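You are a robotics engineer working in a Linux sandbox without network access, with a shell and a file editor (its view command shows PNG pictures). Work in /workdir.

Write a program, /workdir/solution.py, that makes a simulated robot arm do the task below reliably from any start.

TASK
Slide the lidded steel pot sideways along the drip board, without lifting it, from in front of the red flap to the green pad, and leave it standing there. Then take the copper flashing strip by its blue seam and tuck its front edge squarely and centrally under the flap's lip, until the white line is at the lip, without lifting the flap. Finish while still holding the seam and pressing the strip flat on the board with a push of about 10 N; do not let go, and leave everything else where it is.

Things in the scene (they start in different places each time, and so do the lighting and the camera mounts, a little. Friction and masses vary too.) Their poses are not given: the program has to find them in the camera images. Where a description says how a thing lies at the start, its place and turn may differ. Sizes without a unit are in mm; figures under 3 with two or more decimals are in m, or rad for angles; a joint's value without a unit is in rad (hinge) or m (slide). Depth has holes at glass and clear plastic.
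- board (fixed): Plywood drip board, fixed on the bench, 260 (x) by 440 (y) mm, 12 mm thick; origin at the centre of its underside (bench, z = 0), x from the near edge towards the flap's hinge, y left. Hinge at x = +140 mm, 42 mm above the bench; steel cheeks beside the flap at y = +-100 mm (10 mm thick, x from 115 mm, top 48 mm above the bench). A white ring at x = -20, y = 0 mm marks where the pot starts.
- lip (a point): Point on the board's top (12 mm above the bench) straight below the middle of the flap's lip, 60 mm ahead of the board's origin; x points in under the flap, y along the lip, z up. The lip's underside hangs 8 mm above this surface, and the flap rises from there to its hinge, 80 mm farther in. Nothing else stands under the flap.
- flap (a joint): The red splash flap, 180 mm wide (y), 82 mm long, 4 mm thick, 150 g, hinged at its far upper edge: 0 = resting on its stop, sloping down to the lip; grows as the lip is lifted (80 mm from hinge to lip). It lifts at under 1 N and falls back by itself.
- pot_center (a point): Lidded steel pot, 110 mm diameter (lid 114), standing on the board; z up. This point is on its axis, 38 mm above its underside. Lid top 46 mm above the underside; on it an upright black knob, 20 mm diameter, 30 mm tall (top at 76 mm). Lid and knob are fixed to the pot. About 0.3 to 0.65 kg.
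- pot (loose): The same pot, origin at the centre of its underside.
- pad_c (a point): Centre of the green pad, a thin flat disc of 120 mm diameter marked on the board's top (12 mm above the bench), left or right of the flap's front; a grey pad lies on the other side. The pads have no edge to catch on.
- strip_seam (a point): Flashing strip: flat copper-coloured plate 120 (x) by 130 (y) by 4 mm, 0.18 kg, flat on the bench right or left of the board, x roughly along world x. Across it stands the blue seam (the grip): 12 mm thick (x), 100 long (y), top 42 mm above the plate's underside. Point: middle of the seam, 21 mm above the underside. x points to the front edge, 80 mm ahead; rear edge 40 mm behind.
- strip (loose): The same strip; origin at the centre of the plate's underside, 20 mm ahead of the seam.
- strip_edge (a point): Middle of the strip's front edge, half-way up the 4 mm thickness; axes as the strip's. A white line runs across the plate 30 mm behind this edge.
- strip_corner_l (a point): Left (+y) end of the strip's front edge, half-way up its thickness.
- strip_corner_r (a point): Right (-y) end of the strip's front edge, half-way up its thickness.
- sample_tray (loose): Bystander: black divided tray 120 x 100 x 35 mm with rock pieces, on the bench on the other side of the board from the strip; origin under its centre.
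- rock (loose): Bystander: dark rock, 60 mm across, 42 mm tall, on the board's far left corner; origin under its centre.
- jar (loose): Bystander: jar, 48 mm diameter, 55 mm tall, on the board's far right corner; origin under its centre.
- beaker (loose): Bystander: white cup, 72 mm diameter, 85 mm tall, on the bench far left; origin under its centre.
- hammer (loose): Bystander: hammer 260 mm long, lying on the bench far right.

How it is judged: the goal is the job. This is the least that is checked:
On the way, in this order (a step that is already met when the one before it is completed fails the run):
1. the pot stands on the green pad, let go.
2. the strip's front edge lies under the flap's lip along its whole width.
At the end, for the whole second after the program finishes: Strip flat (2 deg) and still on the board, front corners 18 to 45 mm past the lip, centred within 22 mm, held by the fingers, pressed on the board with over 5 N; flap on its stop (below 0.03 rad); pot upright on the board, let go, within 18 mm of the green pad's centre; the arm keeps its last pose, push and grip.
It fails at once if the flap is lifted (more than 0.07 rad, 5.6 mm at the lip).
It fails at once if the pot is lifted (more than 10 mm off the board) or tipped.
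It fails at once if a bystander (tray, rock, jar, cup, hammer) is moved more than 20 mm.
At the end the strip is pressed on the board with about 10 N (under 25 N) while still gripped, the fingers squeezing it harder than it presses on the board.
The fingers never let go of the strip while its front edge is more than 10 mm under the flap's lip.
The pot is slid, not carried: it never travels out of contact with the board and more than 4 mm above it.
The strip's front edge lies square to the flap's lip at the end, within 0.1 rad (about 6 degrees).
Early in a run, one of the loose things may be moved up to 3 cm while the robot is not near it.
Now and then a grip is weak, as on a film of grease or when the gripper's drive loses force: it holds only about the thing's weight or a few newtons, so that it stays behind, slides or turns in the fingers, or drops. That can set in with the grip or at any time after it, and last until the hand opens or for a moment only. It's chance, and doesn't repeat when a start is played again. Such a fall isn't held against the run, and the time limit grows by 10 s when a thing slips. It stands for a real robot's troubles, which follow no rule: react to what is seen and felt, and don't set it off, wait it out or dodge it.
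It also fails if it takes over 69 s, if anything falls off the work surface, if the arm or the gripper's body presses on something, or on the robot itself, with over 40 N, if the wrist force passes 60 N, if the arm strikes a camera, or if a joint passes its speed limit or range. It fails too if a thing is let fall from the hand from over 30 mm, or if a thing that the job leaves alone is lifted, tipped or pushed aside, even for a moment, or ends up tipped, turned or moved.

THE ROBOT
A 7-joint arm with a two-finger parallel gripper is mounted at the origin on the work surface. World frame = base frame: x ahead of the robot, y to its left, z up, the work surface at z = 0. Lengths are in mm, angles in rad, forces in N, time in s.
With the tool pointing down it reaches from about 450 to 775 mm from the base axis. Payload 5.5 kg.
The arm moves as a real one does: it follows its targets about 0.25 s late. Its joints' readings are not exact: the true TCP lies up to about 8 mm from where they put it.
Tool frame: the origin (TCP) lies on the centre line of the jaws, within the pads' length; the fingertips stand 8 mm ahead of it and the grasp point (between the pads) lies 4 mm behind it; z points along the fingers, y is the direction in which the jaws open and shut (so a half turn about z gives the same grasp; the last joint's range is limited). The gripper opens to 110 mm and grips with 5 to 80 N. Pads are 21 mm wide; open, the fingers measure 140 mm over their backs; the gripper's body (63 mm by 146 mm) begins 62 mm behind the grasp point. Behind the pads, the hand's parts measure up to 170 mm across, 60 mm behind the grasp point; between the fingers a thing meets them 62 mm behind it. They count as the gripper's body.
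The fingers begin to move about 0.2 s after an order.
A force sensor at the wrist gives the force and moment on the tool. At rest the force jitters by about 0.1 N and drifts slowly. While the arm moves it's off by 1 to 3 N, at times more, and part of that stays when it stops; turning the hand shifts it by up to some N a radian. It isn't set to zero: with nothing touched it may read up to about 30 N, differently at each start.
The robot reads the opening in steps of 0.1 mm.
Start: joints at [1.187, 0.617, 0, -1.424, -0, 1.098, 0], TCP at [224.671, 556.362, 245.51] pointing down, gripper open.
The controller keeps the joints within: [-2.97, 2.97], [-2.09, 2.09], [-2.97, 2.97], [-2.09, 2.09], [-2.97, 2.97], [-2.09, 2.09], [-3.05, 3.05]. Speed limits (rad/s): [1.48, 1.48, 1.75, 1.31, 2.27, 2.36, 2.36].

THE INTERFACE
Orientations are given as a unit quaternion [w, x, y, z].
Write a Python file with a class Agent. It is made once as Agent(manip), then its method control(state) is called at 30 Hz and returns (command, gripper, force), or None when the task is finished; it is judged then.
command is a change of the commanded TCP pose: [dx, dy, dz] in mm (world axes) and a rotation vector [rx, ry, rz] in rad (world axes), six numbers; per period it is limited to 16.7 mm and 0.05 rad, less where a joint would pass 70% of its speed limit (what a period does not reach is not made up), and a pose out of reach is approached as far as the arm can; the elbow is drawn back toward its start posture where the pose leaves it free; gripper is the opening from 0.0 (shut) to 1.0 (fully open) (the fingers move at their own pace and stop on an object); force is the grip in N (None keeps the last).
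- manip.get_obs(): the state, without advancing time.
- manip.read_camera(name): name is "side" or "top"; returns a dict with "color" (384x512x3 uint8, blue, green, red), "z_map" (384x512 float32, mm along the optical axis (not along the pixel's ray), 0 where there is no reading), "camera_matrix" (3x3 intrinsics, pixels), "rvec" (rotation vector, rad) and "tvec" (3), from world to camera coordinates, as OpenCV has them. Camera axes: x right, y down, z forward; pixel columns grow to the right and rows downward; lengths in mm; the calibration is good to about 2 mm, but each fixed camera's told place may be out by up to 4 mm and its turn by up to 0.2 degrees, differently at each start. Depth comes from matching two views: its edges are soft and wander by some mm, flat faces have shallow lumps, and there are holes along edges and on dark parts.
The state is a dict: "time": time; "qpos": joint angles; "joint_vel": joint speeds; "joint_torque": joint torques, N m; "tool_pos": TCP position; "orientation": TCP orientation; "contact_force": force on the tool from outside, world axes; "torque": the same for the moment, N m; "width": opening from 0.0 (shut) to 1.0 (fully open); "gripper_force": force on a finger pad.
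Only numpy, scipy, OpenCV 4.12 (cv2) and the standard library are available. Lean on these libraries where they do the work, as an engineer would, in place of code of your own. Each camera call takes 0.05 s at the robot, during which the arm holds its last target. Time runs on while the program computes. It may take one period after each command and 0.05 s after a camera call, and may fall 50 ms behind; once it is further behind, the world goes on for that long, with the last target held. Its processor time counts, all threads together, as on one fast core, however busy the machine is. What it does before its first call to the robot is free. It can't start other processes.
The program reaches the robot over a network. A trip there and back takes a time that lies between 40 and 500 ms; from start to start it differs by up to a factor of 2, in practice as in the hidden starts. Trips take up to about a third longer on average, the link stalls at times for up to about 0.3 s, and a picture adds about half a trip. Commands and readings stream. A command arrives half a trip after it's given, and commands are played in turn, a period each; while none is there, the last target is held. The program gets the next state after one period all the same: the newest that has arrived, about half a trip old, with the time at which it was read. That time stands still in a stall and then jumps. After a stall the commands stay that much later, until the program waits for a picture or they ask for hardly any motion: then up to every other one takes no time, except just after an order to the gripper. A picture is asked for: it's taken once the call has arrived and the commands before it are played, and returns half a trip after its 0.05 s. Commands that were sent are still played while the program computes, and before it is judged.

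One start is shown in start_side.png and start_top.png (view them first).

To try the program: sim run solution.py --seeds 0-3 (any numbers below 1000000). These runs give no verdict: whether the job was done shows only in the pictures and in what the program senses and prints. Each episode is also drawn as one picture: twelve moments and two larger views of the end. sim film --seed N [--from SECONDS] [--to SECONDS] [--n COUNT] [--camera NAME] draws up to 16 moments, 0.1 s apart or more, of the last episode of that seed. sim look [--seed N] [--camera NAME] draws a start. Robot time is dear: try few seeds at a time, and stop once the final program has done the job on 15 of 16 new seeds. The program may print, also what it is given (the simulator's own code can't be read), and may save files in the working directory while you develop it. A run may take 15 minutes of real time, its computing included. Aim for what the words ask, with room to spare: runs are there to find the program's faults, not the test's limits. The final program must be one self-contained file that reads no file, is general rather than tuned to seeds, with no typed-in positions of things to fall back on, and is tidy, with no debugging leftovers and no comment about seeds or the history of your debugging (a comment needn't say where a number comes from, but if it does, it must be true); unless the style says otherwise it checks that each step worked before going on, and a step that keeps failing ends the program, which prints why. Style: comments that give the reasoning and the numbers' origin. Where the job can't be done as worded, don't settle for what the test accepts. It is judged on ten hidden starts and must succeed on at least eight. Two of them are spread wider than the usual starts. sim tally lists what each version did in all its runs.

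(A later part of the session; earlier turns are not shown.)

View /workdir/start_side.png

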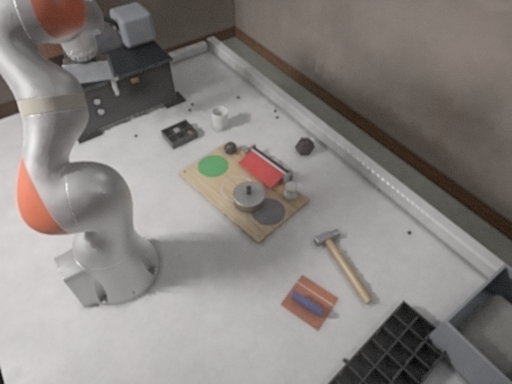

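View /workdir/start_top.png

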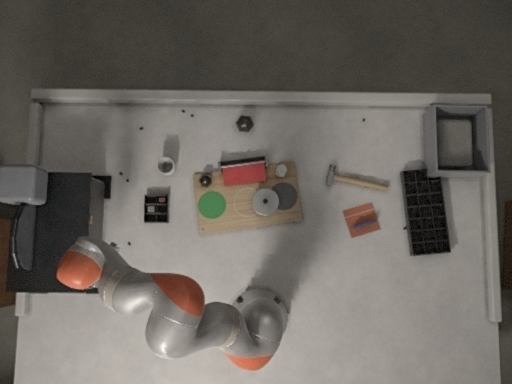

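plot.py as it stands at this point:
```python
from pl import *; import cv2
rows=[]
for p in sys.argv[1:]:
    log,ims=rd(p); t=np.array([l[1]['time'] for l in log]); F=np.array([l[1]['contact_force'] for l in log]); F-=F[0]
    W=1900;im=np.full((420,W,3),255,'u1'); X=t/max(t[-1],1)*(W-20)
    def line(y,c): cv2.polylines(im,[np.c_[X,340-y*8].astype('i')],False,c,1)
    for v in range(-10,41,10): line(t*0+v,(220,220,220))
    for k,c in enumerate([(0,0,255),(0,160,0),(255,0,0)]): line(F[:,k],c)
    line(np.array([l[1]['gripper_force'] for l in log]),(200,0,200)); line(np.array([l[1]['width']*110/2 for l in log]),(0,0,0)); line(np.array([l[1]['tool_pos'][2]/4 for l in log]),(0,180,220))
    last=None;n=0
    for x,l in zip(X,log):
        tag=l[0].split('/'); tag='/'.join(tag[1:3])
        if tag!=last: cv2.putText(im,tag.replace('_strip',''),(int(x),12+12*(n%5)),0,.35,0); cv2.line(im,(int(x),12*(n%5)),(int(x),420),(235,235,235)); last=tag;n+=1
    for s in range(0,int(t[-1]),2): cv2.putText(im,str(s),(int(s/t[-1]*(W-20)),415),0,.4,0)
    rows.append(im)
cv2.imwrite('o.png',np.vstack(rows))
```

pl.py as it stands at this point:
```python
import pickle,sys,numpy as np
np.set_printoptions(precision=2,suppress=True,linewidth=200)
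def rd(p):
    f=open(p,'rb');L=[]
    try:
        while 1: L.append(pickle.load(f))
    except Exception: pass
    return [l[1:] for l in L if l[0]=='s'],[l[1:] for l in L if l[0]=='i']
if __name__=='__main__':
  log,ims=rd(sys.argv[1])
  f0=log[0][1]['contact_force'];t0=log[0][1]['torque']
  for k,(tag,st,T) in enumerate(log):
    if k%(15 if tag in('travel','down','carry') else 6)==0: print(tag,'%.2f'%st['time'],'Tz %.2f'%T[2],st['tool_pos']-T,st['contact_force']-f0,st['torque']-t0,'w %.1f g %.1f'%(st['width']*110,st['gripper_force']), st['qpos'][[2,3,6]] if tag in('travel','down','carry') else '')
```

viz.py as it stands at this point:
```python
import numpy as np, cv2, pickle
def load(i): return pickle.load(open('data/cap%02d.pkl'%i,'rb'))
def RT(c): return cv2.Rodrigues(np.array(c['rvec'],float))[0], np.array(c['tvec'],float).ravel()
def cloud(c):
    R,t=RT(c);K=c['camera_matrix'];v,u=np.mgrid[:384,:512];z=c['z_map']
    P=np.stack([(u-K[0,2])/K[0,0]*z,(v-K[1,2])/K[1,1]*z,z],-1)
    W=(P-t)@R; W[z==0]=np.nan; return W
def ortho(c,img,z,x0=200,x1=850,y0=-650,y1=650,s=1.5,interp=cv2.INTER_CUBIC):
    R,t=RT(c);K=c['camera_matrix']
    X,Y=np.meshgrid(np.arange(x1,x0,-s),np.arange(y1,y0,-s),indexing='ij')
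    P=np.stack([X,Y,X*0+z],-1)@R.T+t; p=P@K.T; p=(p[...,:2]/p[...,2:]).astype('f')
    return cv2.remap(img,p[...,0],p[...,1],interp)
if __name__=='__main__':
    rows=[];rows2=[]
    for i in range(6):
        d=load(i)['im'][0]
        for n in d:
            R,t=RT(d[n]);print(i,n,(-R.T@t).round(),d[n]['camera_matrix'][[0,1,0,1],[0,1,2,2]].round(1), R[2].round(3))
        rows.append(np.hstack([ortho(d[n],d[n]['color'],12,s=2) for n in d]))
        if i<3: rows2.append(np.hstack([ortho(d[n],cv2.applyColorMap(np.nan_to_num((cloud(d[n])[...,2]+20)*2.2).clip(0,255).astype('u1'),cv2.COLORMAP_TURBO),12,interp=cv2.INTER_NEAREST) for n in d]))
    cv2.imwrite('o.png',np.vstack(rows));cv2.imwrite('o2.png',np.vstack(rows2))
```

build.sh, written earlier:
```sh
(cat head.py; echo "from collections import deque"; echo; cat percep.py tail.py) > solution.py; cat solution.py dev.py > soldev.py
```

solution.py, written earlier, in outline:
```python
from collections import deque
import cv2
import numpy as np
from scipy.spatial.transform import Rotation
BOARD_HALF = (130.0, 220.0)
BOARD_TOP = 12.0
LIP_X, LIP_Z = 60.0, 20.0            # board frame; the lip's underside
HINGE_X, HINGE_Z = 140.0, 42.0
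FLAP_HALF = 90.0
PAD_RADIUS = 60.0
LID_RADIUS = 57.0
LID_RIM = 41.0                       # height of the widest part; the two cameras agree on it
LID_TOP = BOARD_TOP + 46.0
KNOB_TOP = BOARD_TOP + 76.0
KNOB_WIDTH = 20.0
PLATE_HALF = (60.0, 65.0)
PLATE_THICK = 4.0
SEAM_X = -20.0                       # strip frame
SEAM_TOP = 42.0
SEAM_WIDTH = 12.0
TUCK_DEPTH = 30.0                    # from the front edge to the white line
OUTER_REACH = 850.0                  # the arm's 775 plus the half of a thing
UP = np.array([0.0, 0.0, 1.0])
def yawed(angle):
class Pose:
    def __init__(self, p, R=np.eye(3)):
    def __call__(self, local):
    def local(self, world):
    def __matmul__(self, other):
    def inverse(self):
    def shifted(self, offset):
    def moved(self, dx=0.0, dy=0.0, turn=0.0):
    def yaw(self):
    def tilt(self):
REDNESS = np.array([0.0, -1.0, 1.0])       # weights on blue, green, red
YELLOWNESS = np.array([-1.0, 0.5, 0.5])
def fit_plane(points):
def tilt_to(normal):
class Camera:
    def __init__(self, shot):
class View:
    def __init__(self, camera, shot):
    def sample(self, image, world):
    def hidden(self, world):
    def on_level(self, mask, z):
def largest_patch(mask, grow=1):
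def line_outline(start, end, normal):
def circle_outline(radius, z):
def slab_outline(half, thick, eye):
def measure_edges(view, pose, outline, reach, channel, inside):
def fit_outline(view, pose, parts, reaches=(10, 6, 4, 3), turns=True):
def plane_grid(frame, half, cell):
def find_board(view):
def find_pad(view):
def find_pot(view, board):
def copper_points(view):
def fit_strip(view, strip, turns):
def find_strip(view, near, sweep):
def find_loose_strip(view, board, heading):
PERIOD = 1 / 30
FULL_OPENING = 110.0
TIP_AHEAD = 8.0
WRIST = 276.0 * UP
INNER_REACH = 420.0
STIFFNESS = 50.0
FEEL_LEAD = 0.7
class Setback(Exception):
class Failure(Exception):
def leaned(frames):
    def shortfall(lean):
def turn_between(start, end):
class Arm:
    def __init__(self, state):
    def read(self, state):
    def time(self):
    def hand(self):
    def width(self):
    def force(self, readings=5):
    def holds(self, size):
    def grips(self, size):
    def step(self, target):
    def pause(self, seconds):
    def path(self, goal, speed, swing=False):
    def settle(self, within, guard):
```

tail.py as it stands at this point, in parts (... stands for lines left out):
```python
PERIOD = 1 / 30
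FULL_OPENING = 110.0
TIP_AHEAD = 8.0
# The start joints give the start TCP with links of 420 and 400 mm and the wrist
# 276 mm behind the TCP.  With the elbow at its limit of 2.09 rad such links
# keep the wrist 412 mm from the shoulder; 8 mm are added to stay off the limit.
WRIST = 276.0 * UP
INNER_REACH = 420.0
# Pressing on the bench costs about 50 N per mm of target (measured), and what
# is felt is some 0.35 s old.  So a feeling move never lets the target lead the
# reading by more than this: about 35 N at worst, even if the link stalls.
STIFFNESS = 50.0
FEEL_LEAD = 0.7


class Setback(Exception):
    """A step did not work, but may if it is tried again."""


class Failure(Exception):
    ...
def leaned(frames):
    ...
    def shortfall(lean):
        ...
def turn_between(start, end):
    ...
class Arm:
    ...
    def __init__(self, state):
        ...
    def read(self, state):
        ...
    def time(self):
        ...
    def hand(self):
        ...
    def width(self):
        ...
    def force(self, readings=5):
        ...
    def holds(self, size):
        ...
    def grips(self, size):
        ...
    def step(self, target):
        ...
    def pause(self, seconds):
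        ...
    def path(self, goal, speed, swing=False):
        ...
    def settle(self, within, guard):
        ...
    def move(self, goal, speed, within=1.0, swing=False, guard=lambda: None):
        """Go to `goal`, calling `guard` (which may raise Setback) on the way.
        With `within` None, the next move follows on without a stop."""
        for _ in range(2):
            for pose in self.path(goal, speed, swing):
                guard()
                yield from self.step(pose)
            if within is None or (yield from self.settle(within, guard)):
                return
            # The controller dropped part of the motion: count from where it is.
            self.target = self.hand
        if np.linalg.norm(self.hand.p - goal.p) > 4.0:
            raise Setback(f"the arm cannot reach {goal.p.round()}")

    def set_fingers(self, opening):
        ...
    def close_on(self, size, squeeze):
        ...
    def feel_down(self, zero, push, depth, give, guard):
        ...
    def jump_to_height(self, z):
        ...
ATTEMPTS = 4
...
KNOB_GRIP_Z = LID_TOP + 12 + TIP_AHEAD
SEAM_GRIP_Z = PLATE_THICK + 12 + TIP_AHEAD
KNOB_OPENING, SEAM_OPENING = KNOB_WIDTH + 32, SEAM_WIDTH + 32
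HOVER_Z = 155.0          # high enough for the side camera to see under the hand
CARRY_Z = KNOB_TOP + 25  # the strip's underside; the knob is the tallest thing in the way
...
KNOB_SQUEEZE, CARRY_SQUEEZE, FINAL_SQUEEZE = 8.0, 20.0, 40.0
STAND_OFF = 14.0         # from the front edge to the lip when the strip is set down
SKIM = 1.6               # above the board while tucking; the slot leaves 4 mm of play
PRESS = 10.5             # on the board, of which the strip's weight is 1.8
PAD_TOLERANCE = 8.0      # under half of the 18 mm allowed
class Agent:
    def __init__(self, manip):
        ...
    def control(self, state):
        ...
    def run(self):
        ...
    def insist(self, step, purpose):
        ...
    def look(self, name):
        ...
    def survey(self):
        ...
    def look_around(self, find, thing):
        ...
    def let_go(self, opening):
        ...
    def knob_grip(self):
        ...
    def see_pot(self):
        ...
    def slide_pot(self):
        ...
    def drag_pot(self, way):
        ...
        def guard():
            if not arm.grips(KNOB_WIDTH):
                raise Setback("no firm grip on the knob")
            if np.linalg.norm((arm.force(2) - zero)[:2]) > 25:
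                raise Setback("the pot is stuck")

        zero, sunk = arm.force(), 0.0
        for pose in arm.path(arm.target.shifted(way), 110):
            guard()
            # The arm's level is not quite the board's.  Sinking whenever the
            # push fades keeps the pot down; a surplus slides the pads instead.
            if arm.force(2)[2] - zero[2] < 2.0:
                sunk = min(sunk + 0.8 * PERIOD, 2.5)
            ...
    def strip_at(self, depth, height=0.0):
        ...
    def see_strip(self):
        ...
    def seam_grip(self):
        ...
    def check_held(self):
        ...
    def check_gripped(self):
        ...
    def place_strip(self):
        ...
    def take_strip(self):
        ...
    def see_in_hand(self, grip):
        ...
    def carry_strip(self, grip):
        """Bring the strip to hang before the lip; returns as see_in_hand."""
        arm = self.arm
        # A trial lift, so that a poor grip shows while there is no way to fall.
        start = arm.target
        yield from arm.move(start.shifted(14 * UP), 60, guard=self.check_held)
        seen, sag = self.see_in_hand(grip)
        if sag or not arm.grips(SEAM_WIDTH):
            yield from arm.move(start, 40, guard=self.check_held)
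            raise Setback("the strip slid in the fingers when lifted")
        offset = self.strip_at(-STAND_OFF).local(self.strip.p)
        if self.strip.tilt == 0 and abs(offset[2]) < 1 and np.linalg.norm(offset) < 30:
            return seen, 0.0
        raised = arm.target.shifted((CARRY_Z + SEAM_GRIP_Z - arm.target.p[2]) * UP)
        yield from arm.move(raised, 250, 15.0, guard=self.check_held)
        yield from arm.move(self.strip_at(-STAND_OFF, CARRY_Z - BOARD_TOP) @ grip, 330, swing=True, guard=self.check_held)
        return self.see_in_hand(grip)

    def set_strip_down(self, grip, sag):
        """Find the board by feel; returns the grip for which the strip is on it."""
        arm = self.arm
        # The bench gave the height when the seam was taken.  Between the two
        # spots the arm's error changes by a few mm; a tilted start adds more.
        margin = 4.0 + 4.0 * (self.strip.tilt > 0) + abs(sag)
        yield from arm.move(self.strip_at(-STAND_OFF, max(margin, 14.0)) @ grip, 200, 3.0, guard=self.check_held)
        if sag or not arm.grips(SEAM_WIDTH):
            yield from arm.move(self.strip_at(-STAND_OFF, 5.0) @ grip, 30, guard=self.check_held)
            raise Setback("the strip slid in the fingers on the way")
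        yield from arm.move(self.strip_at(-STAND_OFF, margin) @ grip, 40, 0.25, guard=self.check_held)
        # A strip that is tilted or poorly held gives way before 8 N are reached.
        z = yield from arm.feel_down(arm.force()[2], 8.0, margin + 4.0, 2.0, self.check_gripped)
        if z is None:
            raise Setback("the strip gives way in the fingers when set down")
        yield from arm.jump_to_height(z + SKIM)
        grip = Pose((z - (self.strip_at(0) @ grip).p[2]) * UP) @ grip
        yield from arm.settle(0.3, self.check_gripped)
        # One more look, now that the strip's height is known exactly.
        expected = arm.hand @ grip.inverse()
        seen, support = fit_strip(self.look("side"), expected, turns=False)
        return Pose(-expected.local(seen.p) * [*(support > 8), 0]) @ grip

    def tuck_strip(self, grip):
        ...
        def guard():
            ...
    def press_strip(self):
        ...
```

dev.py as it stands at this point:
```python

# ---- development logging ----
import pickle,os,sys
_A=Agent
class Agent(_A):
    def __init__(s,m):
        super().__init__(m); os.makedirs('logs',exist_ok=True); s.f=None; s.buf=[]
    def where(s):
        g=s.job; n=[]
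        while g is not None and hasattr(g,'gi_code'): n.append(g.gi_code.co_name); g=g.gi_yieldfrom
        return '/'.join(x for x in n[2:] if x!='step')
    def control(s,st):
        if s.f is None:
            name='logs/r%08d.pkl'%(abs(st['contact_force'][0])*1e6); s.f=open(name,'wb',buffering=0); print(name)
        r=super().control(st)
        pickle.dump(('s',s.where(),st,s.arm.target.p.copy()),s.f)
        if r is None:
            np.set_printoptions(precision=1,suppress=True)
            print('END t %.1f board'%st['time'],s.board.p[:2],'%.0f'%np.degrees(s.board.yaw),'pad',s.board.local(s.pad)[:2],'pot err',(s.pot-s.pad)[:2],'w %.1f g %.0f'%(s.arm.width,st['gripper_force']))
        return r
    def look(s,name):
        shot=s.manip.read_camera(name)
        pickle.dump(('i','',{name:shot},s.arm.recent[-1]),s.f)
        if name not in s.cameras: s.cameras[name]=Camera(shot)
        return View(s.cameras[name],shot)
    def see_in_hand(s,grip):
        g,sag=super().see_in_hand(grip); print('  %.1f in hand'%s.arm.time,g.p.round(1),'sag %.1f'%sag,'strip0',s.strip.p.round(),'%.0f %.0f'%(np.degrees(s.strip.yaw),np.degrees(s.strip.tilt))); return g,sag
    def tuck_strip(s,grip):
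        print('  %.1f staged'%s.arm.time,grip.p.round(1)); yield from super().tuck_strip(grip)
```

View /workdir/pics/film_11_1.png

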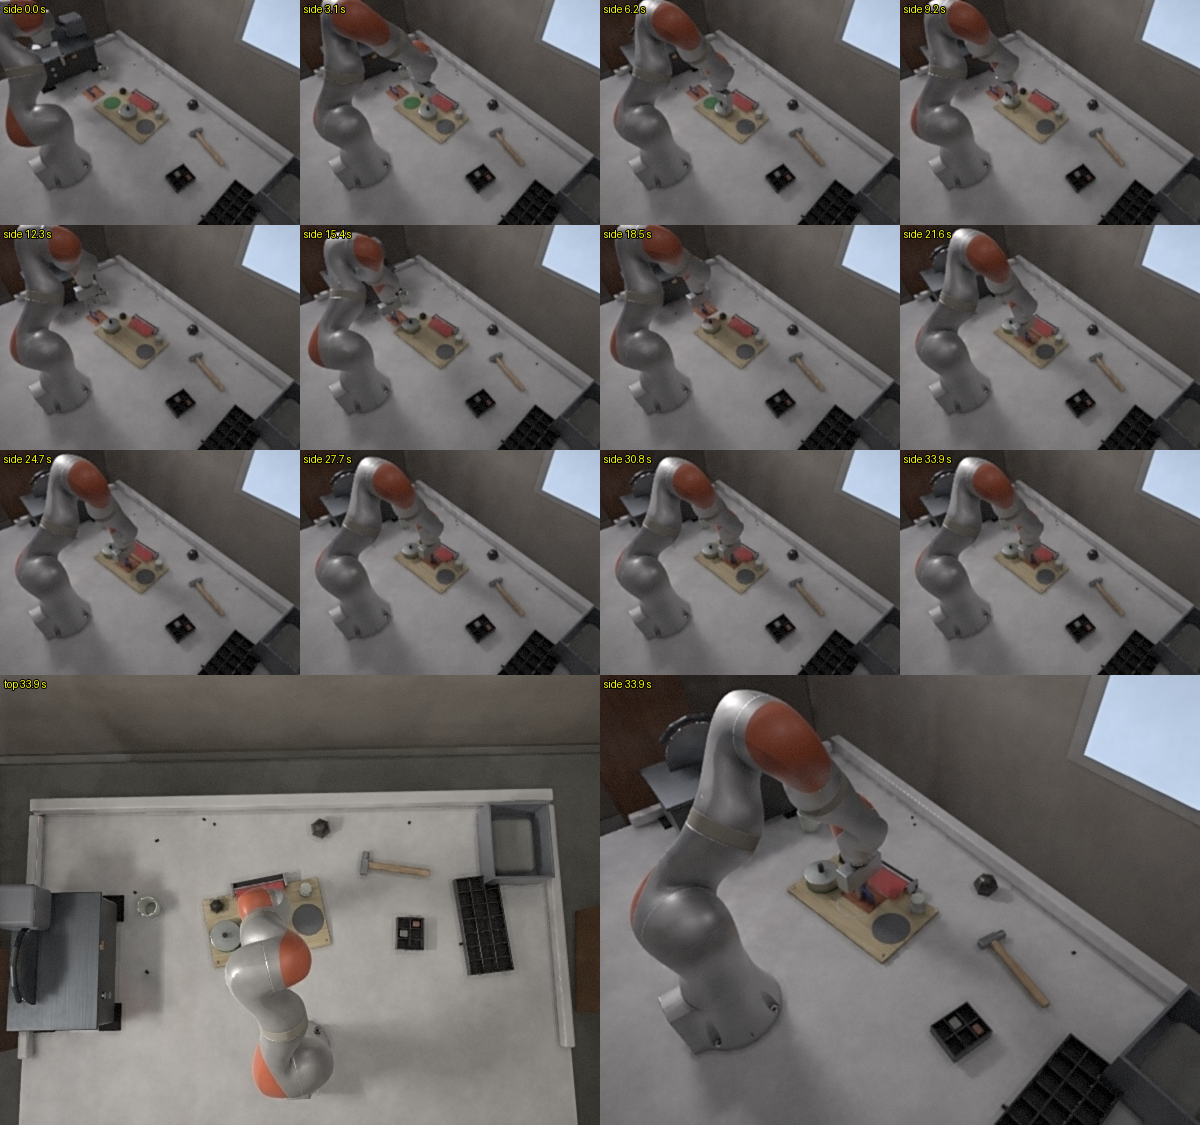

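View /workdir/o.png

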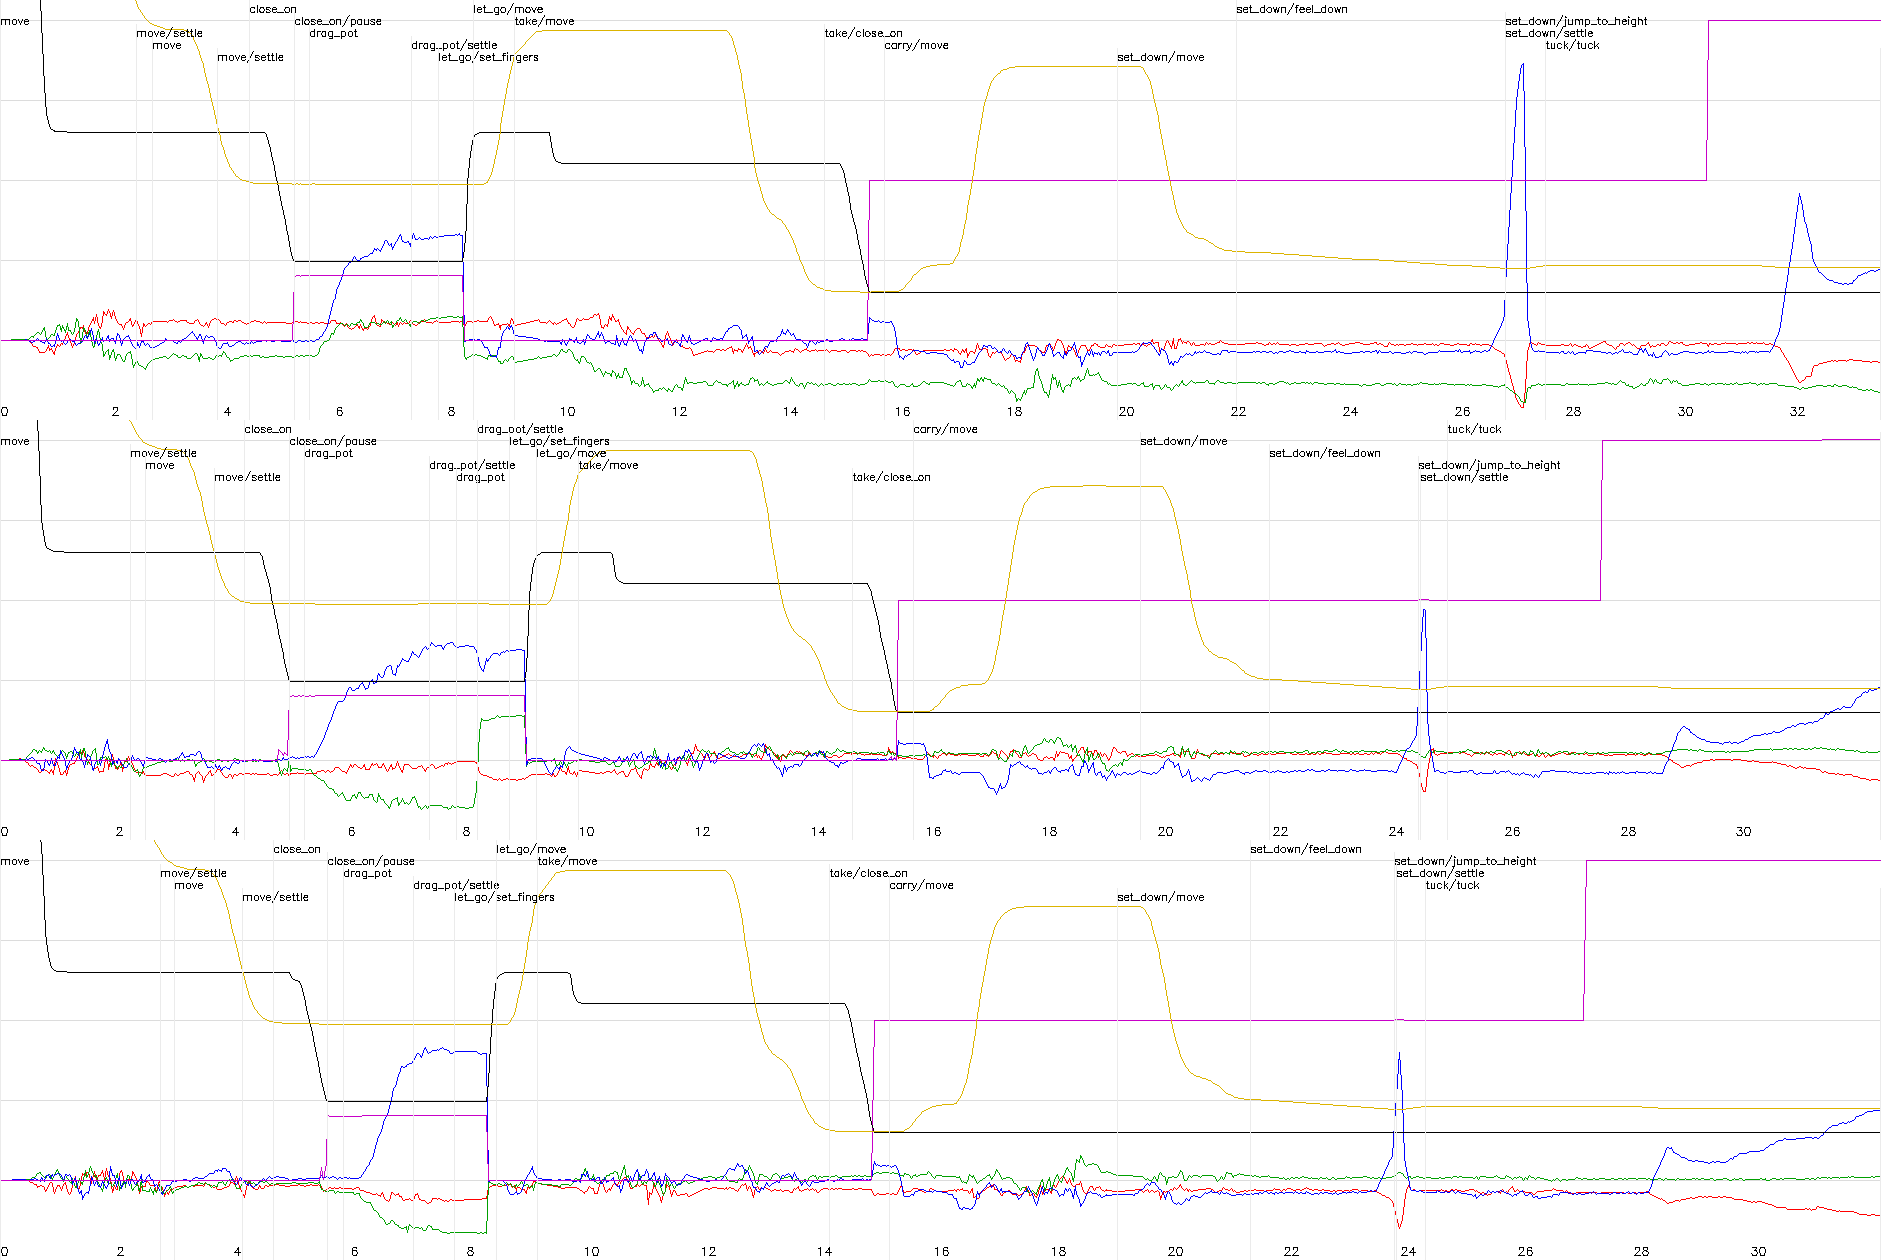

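```bash
cd /workdir; python3 - <<'E'
s=open('tail.py').read()
s=s.replace("FEEL_LEAD = 0.7","FEEL_LEAD = 0.6").replace("about 35 N at worst","about 30 N at worst")
s=s.replace("sunk + 0.8 * PERIOD","sunk + 0.5 * PERIOD")
s=s.replace("self.strip.tilt == 0 and","self.strip.tilt < 0.01 and").replace("(self.strip.tilt > 0)","(self.strip.tilt > 0.01)")
s=s.replace('raise Setback(f"the arm cannot reach','raise Failure(f"the arm cannot reach')
s=s.replace('''        yield from arm.move(self.strip_at(-STAND_OFF, max(margin, 14.0)) @ grip, 200, 3.0, guard=self.check_held)
        if sag or not arm.grips(SEAM_WIDTH):
            yield from arm.move(self.strip_at(-STAND_OFF, 5.0) @ grip, 30, guard=self.check_held)
            raise Setback("the strip slid in the fingers on the way")
        yield from arm.move(self.strip_at(-STAND_OFF, margin) @ grip, 40, 0.25, guard=self.check_held)
''','''        # Should the strip fall now, the fingers would snap shut and come down
        # on its seam, so the fast part of the way ends above that height.
        clear = SEAM_TOP - (SEAM_GRIP_Z - TIP_AHEAD) + 10.0
        yield from arm.move(self.strip_at(-STAND_OFF, clear) @ grip, 200, 4.0, guard=self.check_held)
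        yield from arm.move(self.strip_at(-STAND_OFF, margin) @ grip, 30 if sag else 70, 0.25, guard=self.check_held)
        if sag:
            raise Setback("the strip slid in the fingers on the way")
''').replace(" + abs(sag)\n","\n")
open('tail.py','w').write(s)
s=open('dev.py').read()
s=s.replace("        if r is None:\n","        if r is None:\n            s.look('side')\n")
open('dev.py','w').write(s)
E
sh build.sh; sim run soldev.py --seeds 3-10
```

```text
seed 3: ran (48.34 s)
  peaks (forces smoothed over 0.04 s; joint_speed as a share of its limit): {'wrist_N': 17.97, 'joint_speed': 0.44}
  printed:
    logs/r03277015.pkl
      18.7 in hand [-21.    1.6  24. ] sag 0.0 strip0 [ 415. -433.    0.] 11 0
      22.8 in hand [-16.5  -0.1  24. ] sag 0.0 strip0 [ 415. -433.    0.] 11 0
    30.5 s: the strip gives way in the fingers when set down
      34.7 in hand [-15.6   4.6  24. ] sag 0.0 strip0 [501.  66.  12.] 1 0
      39.9 staged [-13.6   4.6  24. ]
    END t 46.8 board [516.8  70. ] 2 pad [-27.  153.6] pot err [0.3 1.5] w 11.8 g 40
seed 4: ran (45.97 s)
  peaks (forces smoothed over 0.04 s; joint_speed as a share of its limit): {'wrist_N': 44.38, 'joint_speed': 0.44}
  printed:
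    logs/r08182198.pkl
      17.1 in hand [-19.4   0.   24. ] sag 0.0 strip0 [ 377. -399.    0.] -8 0
      21.1 in hand [-12.9  -0.1  24. ] sag 5.8 strip0 [ 377. -399.    0.] -8 0
    26.9 s: the strip slid in the fingers on the way
      31.4 in hand [-12.3   0.   24. ] sag 0.0 strip0 [452.  98.  12.] -9 0
      35.6 staged [-11.9   0.   25.9]
    END t 44.4 board [466.9  98.2] -10 pad [ -25.6 -151.2] pot err [ 3.2 -0.6] w 11.8 g 40
seed 5: ran (55.98 s)
  peaks (forces smoothed over 0.04 s; joint_speed as a share of its limit): {'wrist_N': 20.29, 'joint_speed': 0.52}
  printed:
    logs/r01570127.pkl
      17.1 in hand [-17.3   0.2  24. ] sag 0.0 strip0 [ 372. -290.    0.] 25 0
      20.6 in hand [-14.2   1.6  24. ] sag 0.0 strip0 [ 372. -290.    0.] 25 0
      26.1 staged [-13.1   2.8  23.8]
    38.5 s: the push does not build up; the fingers slide on the seam
      42.7 in hand [-13.6   0.2  24. ] sag 0.0 strip0 [441. 121.  12.] -6 0
      47.7 staged [-12.8   0.6  24. ]
    END t 54.5 board [454.7 120.2] -5 pad [-28.8 153.4] pot err [-0.4  1.6] w 11.8 g 40
seed 6: ran (41.58 s, 0.08 s of it while the program computed)
  peaks (forces smoothed over 0.04 s; joint_speed as a share of its limit): {'wrist_N': 19.72, 'joint_speed': 0.44}
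  printed:
    logs/r03600809.pkl
      21.6 in hand [-22.   -1.1  24. ] sag 0.0 strip0 [ 422. -453.    0.] 6 0
      25.2 in hand [-17.3  -1.8  24. ] sag 0.0 strip0 [ 422. -453.    0.] 6 0
      31.8 staged [-16.1   0.4  22.8]
    END t 40.0 board [476.4 -66.4] -3 pad [-10.  155.5] pot err [0.7 1.8] w 11.8 g 40
seed 7: ran (48.36 s)
  peaks (forces smoothed over 0.04 s; joint_speed as a share of its limit): {'wrist_N': 14.09, 'joint_speed': 0.39}
  printed:
    logs/r01941753.pkl
      18.4 in hand [-20.   0.  24.] sag 0.0 strip0 [384. 451.   0.] 18 0
    21.1 s: the strip slid in the fingers when lifted
      30.7 in hand [-6.6  0.5 24. ] sag 0.0 strip0 [371. 447.   0.] 17 0
      34.0 in hand [-8.2  1.7 24. ] sag 0.0 strip0 [371. 447.   0.] 17 0
      39.4 staged [-6.6  1.7 23.9]
    END t 46.9 board [558.5 113.6] -6 pad [ -13.1 -151.2] pot err [ 0.9 -1.9] w 11.8 g 40
seed 8: ran (36.13 s)
  peaks (forces smoothed over 0.04 s; joint_speed as a share of its limit): {'wrist_N': 15.6, 'joint_speed': 0.43}
  printed:
    logs/r00151118.pkl
      16.7 in hand [-20.    0.3  24. ] sag 0.0 strip0 [ 478. -375.    0.] 16 0
      20.1 in hand [-17.2  -1.4  24. ] sag 0.0 strip0 [ 478. -375.    0.] 16 0
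      26.5 staged [-15.6   1.3  23.3]
    END t 34.6 board [537.2 -27.7] 7 pad [ -21.7 -157.3] pot err [-0.7  0.9] w 11.8 g 40
seed 9: ran (37.18 s)
  peaks (forces smoothed over 0.04 s; joint_speed as a share of its limit): {'wrist_N': 16.89, 'joint_speed': 0.4}
  printed:
    logs/r03601630.pkl
      17.8 in hand [-20.   0.  24.] sag 0.0 strip0 [420. 476.   0.] 6 0
      21.5 in hand [-18.1  -2.5  24. ] sag 0.0 strip0 [420. 476.   0.] 6 0
      27.6 staged [-16.7  -1.5  23. ]
    END t 35.7 board [509.2  41.4] 6 pad [ -11.6 -157.2] pot err [0.5 0.3] w 11.8 g 40
seed 10: ran (40.22 s, 0.07 s of it while the program computed)
  peaks (forces smoothed over 0.04 s; joint_speed as a share of its limit): {'wrist_N': 17.05, 'joint_speed': 0.38}
  printed:
    logs/r02344516.pkl
      19.7 in hand [-21.    2.4  24. ] sag 0.0 strip0 [ 465. -426.    0.] -15 0
      23.6 in hand [-14.2  -1.7  24. ] sag 0.0 strip0 [ 465. -426.    0.] -15 0
      30.4 staged [-14.4  -1.7  23.1]
    END t 38.6 board [525.6  68.9] -8 pad [ -13.7 -154.4] pot err [1.1 0.1] w 11.8 g 40
seed 3 drawn, picture: /workdir/pics/film_19_3.png
seed 4 drawn, picture: /workdir/pics/film_19_4.png
seed 5 drawn, picture: /workdir/pics/film_19_5.png
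seed 6 drawn, picture: /workdir/pics/film_19_6.png
seed 7 drawn, picture: /workdir/pics/film_19_7.png
seed 8 drawn, picture: /workdir/pics/film_19_8.png
seed 9 drawn, picture: /workdir/pics/film_19_9.png
seed 10 drawn, picture: /workdir/pics/film_19_10.png
8 run
```

```bash
cd /workdir; python3 plot.py logs/r03277015.pkl logs/r08182198.pkl logs/r01570127.pkl logs/r01941753.pkl
cat > ends.py <<'E'
from solution import *; from pl import rd; from viz import ortho
import sys
out=[]
for p in sys.argv[1:]:
    log,ims=rd(p); s0=[d['side'] for _,d,_ in ims if 'side' in d]; cam=Camera(s0[0]); v0=View(cam,s0[0]); b=find_board(v0); v=View(cam,s0[-1])
    X,Y=np.meshgrid(np.arange(150,-90,-.8),np.arange(150,-150,-.8),indexing='ij')
    G=b(np.dstack([X,Y,X*0+16])); px=cam.pose.local(G)@cam.K.T; px=(px[...,:2]/px[...,2:]).astype('f')
    im=cv2.remap(s0[-1]['color'],px,None,cv2.INTER_CUBIC); im=cv2.convertScaleAbs(im,alpha=1.5)
    for x,y in ((-30,65),(-30,-65),(60,65),(60,-65)): cv2.drawMarker(im,(int((150-y)/.8),int((150-x)/.8)),(0,255,255),0,10)
    want=b@Pose([30,0,12]); s,sup=fit_strip(v,want,True); pot=find_pot(v,b)
    print(p,'strip err',want.local(s.p)[:2].round(1),'%.1f'%np.degrees(s.yaw-want.yaw),sup.round(),'pot',None if pot is None else (pot-find_pad(v0))[:2].round(1))
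    cv2.putText(im,p[5:],(3,15),0,.5,(0,0,0)); out.append(im)
while len(out)%4: out.append(out[0]*0)
cv2.imwrite('o2.png',np.vstack([np.hstack(out[k:k+4]) for k in range(0,len(out),4)]))
E
python3 ends.py $(ls -t logs/r*|head -8)
```

View /workdir/o.png

View /workdir/o2.png

```text
logs/r01941753.pkl strip err [ 1. -0.] 0.7 [21.  0.] pot [1.2 1. ]
Traceback (most recent call last):
  File "/workdir/ends.py", line 11, in <module>
    print(p,'strip err',want.local(s.p)[:2].round(1),'%.1f'%np.degrees(s.yaw-want.yaw),sup.round(),'pot',None if pot is None else (pot-find_pad(v0))[:2].round(1))
                                                                                                                                   ~~~^~~~~~~~~~~~~
TypeError: unsupported operand type(s) for -: 'float' and 'NoneType'
```

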